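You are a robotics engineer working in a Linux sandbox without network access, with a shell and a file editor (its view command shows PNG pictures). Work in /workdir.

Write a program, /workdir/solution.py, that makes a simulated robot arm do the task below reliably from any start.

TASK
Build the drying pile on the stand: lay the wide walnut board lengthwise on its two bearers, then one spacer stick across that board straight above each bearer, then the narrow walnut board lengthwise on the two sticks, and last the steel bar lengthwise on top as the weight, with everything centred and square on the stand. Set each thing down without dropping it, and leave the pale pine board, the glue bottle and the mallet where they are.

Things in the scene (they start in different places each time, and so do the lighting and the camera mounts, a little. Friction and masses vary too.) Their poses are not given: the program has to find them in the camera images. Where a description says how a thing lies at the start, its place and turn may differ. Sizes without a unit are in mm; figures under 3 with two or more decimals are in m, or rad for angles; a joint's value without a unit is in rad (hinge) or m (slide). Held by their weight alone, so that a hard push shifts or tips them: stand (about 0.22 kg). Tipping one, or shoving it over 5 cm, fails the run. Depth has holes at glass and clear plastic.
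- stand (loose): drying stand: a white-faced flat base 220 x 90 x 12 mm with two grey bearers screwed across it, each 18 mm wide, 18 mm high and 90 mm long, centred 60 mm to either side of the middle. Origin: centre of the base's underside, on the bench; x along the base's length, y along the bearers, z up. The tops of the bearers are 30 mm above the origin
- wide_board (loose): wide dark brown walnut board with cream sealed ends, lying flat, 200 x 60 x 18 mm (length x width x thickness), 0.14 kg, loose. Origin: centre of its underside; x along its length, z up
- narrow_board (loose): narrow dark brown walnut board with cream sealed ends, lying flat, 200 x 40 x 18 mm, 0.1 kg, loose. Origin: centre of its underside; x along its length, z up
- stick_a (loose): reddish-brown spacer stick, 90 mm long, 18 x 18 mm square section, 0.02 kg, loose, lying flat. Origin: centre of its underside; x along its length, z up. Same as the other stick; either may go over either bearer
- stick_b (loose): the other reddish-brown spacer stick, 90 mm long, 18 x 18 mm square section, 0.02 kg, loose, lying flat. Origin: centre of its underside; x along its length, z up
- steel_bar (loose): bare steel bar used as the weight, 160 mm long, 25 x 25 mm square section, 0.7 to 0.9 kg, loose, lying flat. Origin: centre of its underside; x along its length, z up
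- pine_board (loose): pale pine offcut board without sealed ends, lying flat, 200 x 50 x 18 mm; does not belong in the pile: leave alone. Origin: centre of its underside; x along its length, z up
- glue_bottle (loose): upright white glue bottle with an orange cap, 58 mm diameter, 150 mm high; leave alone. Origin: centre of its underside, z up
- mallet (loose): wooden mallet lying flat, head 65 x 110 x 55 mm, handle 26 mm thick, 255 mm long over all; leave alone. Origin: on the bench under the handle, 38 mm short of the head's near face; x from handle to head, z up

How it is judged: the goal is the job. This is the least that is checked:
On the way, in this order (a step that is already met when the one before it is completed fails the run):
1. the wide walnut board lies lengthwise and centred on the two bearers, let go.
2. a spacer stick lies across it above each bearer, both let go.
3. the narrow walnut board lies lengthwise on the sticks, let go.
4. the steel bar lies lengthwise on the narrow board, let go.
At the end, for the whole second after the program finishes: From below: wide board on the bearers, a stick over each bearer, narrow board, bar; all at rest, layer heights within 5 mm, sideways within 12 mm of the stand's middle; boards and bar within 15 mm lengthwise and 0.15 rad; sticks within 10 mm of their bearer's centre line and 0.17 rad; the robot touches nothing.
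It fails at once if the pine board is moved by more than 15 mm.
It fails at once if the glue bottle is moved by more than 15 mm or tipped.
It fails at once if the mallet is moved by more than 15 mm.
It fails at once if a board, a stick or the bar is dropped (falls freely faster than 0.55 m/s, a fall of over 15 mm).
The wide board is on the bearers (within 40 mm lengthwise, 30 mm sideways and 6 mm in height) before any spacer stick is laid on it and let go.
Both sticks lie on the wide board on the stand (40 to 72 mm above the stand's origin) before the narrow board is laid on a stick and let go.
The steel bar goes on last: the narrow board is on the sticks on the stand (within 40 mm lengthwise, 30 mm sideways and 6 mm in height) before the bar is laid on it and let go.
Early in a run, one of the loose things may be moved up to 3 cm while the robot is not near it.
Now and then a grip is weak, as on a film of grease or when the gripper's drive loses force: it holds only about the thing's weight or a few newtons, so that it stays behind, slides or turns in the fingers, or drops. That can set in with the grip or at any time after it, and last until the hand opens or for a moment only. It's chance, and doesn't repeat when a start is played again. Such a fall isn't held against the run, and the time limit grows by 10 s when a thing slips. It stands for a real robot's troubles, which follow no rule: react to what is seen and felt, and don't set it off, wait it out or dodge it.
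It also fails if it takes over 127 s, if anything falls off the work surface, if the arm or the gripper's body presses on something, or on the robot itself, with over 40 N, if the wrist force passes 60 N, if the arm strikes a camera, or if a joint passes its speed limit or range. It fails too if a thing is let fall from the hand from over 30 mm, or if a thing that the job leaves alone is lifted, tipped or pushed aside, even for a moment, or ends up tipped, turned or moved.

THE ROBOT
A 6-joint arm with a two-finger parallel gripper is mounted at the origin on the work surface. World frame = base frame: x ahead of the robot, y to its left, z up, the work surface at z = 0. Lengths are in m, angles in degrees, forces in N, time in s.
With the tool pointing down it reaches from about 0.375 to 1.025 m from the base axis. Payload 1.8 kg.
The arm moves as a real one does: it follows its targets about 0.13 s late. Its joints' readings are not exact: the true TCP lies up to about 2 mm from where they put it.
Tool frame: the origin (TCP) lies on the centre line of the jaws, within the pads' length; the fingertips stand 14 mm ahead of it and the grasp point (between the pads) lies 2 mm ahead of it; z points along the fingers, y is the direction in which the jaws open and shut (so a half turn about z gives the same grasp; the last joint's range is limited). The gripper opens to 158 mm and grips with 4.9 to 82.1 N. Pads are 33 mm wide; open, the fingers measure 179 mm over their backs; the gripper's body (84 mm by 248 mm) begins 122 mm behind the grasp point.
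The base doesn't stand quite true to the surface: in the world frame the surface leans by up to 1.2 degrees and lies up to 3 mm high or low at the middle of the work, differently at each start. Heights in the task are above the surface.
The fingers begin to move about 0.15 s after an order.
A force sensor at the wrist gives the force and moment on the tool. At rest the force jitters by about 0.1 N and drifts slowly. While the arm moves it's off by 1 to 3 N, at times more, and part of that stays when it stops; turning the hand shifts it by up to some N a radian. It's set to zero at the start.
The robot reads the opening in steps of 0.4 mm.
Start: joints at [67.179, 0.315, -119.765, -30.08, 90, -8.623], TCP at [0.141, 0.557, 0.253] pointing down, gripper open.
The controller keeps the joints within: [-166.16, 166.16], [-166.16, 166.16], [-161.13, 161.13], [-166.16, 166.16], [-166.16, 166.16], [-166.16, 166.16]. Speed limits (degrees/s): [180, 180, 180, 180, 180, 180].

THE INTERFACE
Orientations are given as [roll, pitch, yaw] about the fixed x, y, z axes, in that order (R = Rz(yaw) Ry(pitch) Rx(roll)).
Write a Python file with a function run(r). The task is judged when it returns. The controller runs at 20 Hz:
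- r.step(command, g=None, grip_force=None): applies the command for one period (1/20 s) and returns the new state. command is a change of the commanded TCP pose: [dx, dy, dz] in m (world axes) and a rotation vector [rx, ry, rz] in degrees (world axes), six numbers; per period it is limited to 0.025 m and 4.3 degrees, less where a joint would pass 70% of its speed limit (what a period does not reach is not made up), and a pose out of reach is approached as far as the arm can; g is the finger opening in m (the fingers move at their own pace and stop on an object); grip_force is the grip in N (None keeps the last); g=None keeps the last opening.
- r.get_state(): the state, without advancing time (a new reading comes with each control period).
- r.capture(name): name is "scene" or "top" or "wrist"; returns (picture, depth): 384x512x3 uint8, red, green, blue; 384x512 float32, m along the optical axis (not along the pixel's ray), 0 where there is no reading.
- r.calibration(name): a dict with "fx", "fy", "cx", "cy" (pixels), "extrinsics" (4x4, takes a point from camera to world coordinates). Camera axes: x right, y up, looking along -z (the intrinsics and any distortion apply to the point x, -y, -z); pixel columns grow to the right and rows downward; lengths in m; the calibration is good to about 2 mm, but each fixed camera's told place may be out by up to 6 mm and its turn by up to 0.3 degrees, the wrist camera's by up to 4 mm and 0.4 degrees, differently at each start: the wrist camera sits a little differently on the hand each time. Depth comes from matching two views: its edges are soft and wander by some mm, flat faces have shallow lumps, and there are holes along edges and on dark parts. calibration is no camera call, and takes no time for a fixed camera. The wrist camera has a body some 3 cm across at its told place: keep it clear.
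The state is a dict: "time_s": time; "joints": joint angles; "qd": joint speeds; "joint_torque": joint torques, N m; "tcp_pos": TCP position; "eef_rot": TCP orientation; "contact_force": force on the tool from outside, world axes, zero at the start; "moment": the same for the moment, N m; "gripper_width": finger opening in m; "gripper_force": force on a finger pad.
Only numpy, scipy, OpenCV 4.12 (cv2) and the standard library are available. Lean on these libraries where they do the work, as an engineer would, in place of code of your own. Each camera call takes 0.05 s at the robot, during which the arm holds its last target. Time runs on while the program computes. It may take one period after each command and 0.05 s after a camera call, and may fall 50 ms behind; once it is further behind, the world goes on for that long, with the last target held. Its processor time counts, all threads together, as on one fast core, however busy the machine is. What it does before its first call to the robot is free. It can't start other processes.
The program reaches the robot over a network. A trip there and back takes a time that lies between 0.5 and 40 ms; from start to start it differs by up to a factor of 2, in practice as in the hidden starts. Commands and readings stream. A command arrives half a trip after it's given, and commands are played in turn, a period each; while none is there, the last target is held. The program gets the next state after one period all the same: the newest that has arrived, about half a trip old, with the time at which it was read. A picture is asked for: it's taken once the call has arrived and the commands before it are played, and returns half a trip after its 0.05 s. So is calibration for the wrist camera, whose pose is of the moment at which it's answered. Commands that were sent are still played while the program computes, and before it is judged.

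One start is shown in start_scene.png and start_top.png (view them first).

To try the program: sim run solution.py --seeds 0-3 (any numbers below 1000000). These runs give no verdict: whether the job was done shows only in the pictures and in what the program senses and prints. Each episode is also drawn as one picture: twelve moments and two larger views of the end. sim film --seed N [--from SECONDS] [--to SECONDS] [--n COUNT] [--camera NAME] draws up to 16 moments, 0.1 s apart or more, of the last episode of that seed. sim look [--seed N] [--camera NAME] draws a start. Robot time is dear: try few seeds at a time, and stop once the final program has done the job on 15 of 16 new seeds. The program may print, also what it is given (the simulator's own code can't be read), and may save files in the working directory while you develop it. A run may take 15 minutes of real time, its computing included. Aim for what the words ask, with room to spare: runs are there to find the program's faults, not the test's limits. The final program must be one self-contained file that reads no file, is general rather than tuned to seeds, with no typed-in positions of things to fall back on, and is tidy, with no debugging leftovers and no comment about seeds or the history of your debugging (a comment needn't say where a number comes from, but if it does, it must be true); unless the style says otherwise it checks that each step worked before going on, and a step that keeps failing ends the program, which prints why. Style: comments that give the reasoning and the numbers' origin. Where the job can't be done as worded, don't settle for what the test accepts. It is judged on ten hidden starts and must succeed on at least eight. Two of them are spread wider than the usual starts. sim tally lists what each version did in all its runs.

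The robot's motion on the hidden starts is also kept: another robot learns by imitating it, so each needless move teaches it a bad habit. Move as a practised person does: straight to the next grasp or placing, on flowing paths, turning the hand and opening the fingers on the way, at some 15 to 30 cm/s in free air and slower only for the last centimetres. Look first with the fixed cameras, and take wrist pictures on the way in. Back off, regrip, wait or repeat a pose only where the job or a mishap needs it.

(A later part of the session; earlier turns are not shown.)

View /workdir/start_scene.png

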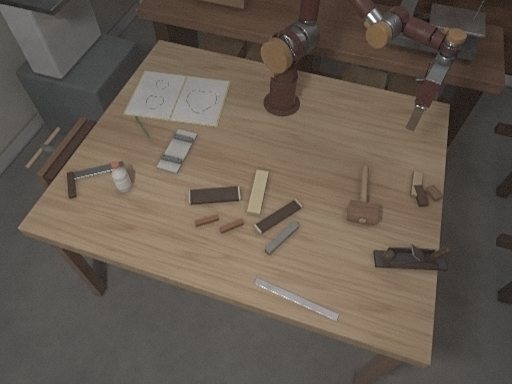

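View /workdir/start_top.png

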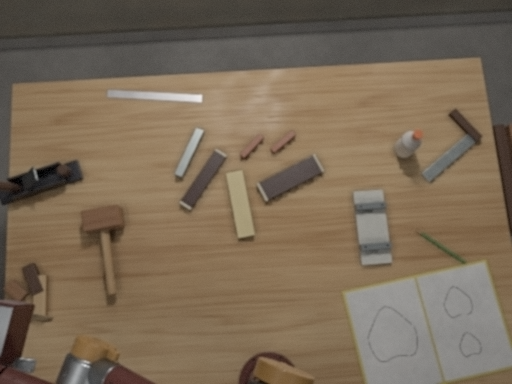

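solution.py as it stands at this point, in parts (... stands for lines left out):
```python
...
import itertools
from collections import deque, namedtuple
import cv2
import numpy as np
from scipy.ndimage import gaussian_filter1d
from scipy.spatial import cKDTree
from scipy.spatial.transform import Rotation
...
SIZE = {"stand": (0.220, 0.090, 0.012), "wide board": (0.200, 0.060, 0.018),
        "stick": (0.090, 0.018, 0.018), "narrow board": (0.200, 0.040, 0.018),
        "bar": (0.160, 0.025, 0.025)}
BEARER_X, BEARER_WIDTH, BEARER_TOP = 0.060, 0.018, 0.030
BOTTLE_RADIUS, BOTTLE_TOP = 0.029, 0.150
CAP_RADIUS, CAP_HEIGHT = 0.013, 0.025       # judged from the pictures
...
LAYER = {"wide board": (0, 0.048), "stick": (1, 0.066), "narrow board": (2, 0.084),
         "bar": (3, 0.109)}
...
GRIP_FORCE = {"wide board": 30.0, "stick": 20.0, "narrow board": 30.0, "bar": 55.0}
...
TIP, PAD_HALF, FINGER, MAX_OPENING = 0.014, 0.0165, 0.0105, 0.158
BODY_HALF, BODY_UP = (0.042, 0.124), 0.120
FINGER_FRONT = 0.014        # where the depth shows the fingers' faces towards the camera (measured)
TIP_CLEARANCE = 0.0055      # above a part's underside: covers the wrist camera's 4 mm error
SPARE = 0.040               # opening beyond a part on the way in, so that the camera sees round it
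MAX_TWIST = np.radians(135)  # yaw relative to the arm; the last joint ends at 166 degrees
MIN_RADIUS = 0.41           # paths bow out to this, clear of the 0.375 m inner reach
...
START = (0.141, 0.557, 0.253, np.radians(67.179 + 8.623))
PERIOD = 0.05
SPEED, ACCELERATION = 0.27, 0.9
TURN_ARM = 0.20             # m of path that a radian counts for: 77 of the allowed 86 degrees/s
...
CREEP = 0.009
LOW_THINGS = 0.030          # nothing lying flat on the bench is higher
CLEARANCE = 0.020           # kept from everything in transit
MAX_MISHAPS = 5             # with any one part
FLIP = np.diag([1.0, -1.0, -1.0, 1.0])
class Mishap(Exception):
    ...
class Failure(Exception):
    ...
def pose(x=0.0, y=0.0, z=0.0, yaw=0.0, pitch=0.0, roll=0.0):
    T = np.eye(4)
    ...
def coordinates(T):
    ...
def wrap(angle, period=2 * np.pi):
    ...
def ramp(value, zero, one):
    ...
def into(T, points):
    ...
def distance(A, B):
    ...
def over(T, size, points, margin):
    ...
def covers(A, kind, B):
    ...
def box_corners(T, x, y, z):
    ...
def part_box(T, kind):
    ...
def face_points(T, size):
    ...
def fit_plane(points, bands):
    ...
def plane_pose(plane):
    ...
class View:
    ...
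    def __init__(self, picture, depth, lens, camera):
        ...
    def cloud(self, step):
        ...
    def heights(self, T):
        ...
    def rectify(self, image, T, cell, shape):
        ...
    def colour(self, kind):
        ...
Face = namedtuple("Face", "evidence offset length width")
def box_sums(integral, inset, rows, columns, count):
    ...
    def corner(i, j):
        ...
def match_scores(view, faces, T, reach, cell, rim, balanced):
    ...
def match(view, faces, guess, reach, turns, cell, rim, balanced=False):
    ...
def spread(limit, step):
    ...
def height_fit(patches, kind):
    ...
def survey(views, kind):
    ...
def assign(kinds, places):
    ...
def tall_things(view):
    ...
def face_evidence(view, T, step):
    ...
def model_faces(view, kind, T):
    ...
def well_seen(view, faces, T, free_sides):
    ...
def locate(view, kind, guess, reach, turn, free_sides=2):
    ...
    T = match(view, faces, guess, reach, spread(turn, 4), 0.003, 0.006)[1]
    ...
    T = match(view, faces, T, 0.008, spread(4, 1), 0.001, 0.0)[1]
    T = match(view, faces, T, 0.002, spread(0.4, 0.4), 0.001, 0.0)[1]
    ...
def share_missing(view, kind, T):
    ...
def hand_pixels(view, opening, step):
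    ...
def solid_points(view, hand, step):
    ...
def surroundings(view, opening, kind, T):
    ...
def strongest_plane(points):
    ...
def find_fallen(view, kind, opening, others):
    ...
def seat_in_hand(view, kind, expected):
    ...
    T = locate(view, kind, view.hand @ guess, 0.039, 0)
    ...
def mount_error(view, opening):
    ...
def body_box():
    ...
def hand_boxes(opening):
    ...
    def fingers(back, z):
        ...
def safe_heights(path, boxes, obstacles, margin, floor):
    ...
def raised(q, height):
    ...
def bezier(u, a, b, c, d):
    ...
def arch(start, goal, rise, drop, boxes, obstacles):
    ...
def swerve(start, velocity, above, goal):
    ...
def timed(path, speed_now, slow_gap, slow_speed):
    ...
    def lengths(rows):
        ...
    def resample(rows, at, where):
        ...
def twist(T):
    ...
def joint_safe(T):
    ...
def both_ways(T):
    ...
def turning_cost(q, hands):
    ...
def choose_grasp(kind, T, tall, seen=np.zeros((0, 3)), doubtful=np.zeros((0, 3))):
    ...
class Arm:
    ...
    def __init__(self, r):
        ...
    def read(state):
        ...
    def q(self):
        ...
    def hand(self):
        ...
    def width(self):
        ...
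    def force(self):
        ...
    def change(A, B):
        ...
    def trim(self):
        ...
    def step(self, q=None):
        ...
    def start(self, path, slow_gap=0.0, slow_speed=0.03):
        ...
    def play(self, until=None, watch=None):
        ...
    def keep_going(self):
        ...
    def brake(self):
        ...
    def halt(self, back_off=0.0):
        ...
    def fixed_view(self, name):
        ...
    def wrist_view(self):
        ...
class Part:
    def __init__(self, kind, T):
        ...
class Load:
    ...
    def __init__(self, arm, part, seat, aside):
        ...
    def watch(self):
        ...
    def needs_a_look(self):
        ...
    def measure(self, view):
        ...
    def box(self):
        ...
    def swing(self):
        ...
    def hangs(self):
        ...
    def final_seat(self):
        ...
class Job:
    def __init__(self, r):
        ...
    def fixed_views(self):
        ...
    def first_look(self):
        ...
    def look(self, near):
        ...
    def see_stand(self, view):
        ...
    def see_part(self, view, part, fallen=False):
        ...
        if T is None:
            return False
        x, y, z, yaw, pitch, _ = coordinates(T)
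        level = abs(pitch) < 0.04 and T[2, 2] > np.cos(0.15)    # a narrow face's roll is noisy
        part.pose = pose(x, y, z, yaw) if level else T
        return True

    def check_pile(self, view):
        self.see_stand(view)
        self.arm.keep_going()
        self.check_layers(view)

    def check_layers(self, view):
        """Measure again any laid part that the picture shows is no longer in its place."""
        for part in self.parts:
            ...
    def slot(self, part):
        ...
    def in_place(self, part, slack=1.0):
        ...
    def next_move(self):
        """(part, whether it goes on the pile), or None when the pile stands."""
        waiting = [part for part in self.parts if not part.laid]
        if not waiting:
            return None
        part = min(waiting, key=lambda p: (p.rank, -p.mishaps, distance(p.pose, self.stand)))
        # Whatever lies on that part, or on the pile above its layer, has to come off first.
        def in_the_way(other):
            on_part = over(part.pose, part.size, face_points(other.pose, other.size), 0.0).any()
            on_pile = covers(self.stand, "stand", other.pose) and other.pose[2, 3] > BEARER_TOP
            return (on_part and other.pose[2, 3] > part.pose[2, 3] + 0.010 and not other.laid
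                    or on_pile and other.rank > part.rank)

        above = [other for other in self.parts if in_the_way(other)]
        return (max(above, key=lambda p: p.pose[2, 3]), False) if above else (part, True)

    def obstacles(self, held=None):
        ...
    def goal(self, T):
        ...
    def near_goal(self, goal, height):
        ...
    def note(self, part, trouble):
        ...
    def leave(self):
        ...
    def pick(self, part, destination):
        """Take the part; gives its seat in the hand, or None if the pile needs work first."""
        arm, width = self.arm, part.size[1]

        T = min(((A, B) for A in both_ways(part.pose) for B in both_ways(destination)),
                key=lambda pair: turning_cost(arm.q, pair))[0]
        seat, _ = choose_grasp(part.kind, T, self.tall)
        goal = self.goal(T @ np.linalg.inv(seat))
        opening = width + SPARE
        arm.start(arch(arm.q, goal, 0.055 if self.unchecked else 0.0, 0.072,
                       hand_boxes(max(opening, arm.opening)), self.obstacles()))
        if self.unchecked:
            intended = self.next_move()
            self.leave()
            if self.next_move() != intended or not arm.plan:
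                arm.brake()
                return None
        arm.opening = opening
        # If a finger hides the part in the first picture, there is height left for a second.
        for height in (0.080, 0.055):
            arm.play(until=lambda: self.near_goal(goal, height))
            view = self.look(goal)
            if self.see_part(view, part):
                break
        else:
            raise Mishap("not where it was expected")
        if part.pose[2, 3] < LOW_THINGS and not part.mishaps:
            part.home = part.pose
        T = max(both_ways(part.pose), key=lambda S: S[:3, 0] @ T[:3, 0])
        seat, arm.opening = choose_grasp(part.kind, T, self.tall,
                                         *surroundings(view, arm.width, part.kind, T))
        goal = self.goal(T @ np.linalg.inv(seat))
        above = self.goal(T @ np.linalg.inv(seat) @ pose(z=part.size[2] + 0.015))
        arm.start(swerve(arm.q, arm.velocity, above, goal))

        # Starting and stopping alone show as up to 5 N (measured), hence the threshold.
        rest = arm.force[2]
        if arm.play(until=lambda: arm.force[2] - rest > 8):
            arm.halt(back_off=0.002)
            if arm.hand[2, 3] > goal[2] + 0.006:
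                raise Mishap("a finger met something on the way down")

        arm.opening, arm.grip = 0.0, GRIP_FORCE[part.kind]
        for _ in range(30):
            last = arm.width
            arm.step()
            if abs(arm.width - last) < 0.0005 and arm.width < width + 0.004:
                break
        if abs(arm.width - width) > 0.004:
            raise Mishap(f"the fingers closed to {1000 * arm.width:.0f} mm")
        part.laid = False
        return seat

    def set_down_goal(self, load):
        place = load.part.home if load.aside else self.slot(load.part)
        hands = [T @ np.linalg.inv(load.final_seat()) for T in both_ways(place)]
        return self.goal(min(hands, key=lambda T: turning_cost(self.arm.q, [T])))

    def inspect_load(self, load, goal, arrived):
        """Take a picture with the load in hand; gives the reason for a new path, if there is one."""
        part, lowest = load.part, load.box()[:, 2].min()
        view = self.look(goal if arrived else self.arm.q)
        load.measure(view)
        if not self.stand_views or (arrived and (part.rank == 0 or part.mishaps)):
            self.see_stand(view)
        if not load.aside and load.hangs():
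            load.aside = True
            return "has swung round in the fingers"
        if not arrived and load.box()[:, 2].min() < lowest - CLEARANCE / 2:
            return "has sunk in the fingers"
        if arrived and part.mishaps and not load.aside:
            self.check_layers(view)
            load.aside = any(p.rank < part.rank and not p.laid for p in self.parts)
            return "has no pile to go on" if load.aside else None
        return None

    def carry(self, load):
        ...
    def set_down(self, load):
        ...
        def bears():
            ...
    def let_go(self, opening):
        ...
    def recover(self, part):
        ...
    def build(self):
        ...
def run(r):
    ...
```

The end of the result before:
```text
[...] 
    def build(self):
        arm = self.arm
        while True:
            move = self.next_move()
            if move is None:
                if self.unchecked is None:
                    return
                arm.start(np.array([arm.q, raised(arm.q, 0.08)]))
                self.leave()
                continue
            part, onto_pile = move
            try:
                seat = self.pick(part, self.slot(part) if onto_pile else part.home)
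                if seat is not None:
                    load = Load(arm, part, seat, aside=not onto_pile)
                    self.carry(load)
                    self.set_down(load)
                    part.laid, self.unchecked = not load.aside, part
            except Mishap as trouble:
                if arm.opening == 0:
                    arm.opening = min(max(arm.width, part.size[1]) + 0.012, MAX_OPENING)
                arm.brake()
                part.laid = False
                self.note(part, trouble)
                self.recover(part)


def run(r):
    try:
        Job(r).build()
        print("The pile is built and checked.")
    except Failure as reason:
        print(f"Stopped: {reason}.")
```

```bash
cd /workdir && cp solution.py solution_prev.py && python3 - <<'E'
s=open('solution.py').read()
def rep(a,b):
    global s
    assert s.count(a)==1,a
    s=s.replace(a,b)
rep('"""Take a picture with the load in hand; gives the reason for a new path, if there is one."""','"""Take a picture with the load in hand; gives the reason for a new path, if any."""')
rep("""        # Whatever lies on that part, or on the pile above its layer, has to come off first.
        def in_the_way(other):
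""","""
        def in_the_way(other):
            # Whatever lies on that part, or on the pile above its layer, has to come off first.
""")
rep("""        arm, width = self.arm, part.size[1]

""","""        arm, width = self.arm, part.size[1]
""")
rep("""    def check_pile(self, view):
""","""    def check_pile(self, view):
        \"\"\"The stand and its layers, with a step between so that the arm keeps moving.\"\"\"
""")
rep("""    def set_down_goal(self, load):
""","""    def set_down_goal(self, load):
        \"\"\"Where the hand must be for the load to lie in its place, turned the shorter way.\"\"\"
""")
open('solution.py','w').write(s)
E
awk 'length>100{print FILENAME": "FNR}' solution.py; python3 -m pyflakes solution.py 2>&1 | head; sim run solution.py --seeds 200-203
```

```text
solution.py:394:16: local variable 'ends' is assigned to but never used
seed 200: ran (36.03 s, 0.28 s of it while the program computed)
  peaks (forces smoothed over 0.04 s; joint_speed as a share of its limit): {'wrist_N': 13.78, 'joint_speed': 0.46}
  printed:
    17.0 s, stick: slipped out of the fingers
    The pile is built and checked.
seed 201: ran (39.33 s, 0.45 s of it while the program computed)
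  peaks (forces smoothed over 0.04 s; joint_speed as a share of its limit): {'wrist_N': 14.17, 'joint_speed': 0.36}
  printed:
    The pile is built and checked.
seed 202: ran (41.18 s, 0.24 s of it while the program computed)
  peaks (forces smoothed over 0.04 s; joint_speed as a share of its limit): {'wrist_N': 13.13, 'joint_speed': 0.35}
  printed:
    The pile is built and checked.
seed 203: ran (33.5 s, 0.21 s of it while the program computed)
  peaks (forces smoothed over 0.04 s; joint_speed as a share of its limit): {'wrist_N': 23.34, 'joint_speed': 0.34}
  printed:
    The pile is built and checked.
seed 200 drawn, picture: /workdir/pics/film_73_200.png
seed 201 drawn, picture: /workdir/pics/film_73_201.png
seed 202 drawn, picture: /workdir/pics/film_73_202.png
seed 203 drawn, picture: /workdir/pics/film_73_203.png
4 run
```

View /workdir/pics/film_73_200.png

View /workdir/pics/film_73_203.png

```bash
cd /workdir && sim tally | tail -15
```

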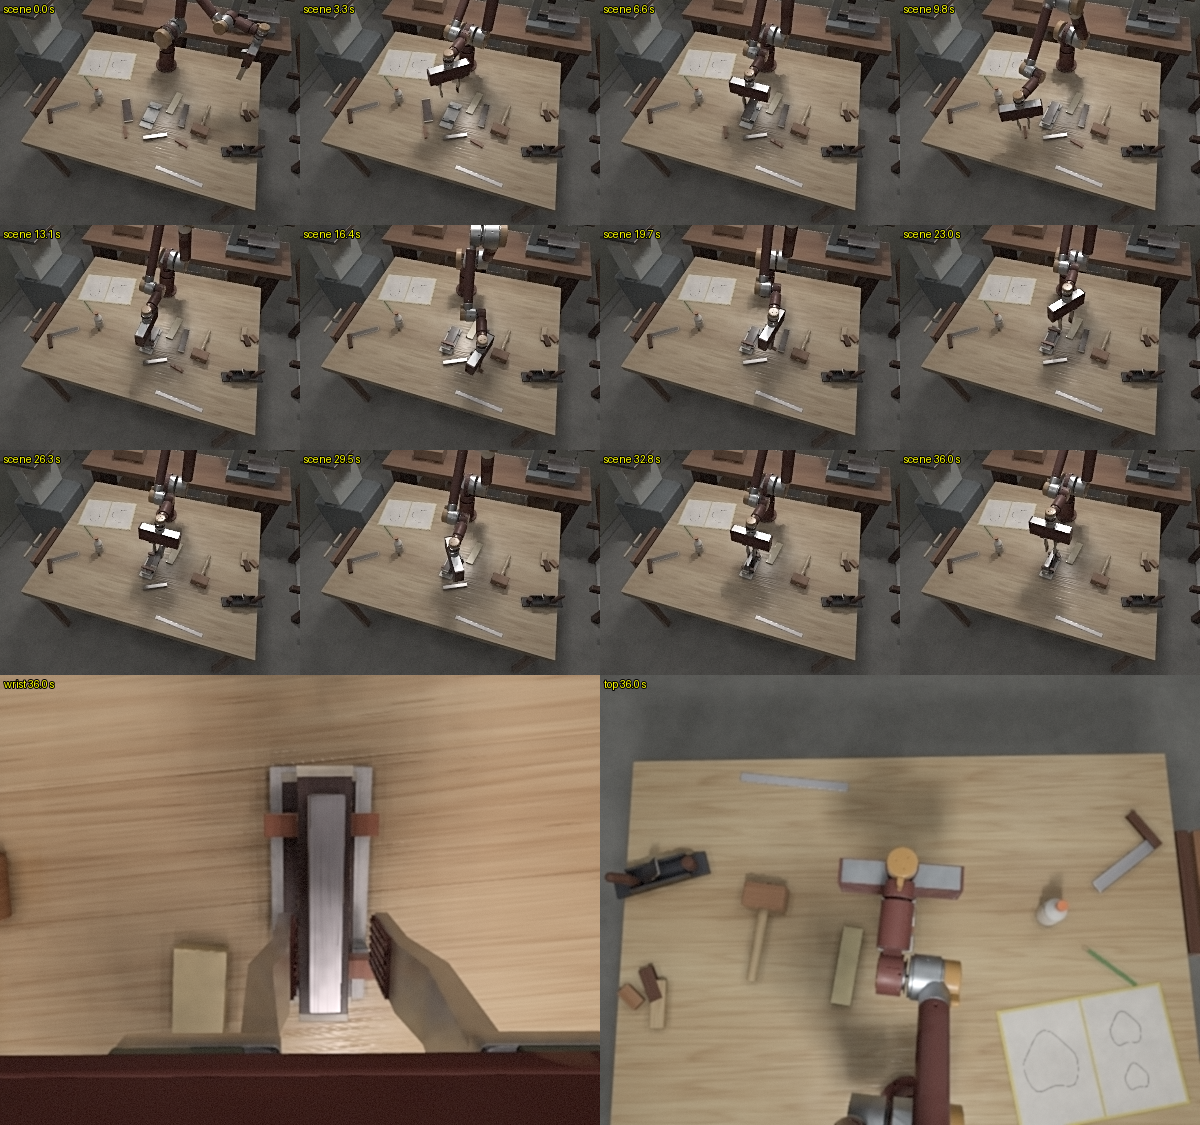

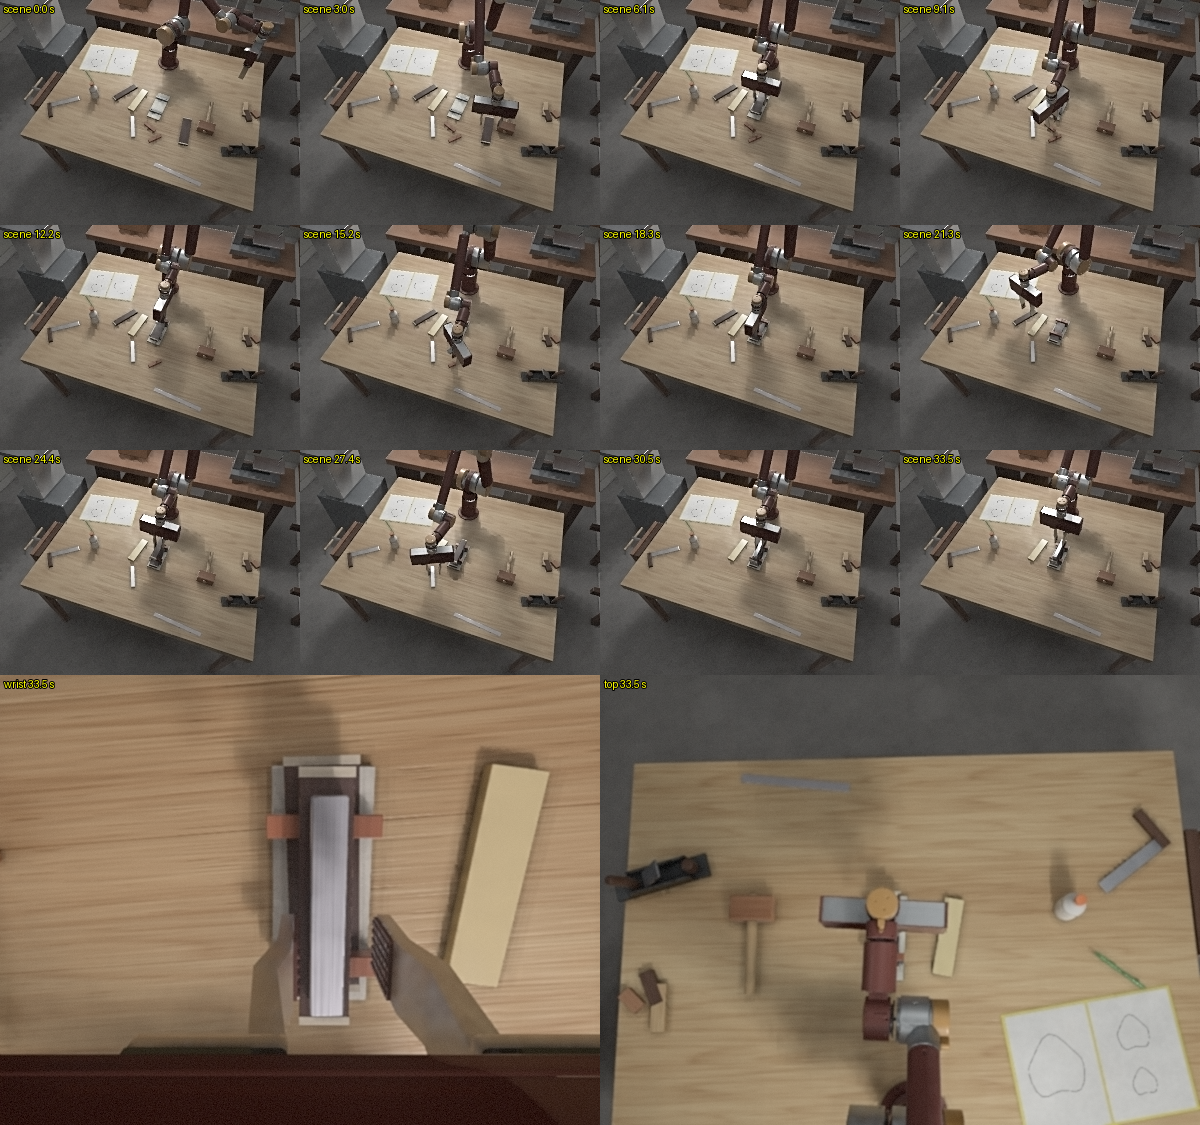

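```text
version 1, cap.py: 8 runs, on seeds 0-7; peak wrist force 3 N, highest fall 0 mm, largest shift of a thing to be left alone 0 mm
version 2, exp.py: 1 runs, on seeds 3; peak wrist force 25 N, highest fall 0 mm, largest shift of a thing to be left alone 0 mm
version 3, dev.py: 25 runs, on seeds 0-21; peak wrist force 27 N, highest fall 80 mm, largest shift of a thing to be left alone 58 mm
version 4, cap.py: 32 runs, on seeds 100-131; peak wrist force 3 N, highest fall 0 mm, largest shift of a thing to be left alone 0 mm
version 5, dev.py: 3 runs, on seeds 8-10; peak wrist force 15 N, highest fall 22 mm, largest shift of a thing to be left alone 0 mm
version 6, solution.py as it stands: 4 runs, on seeds 200-203; peak wrist force 23 N, highest fall 0 mm, largest shift of a thing to be left alone 0 mm
```

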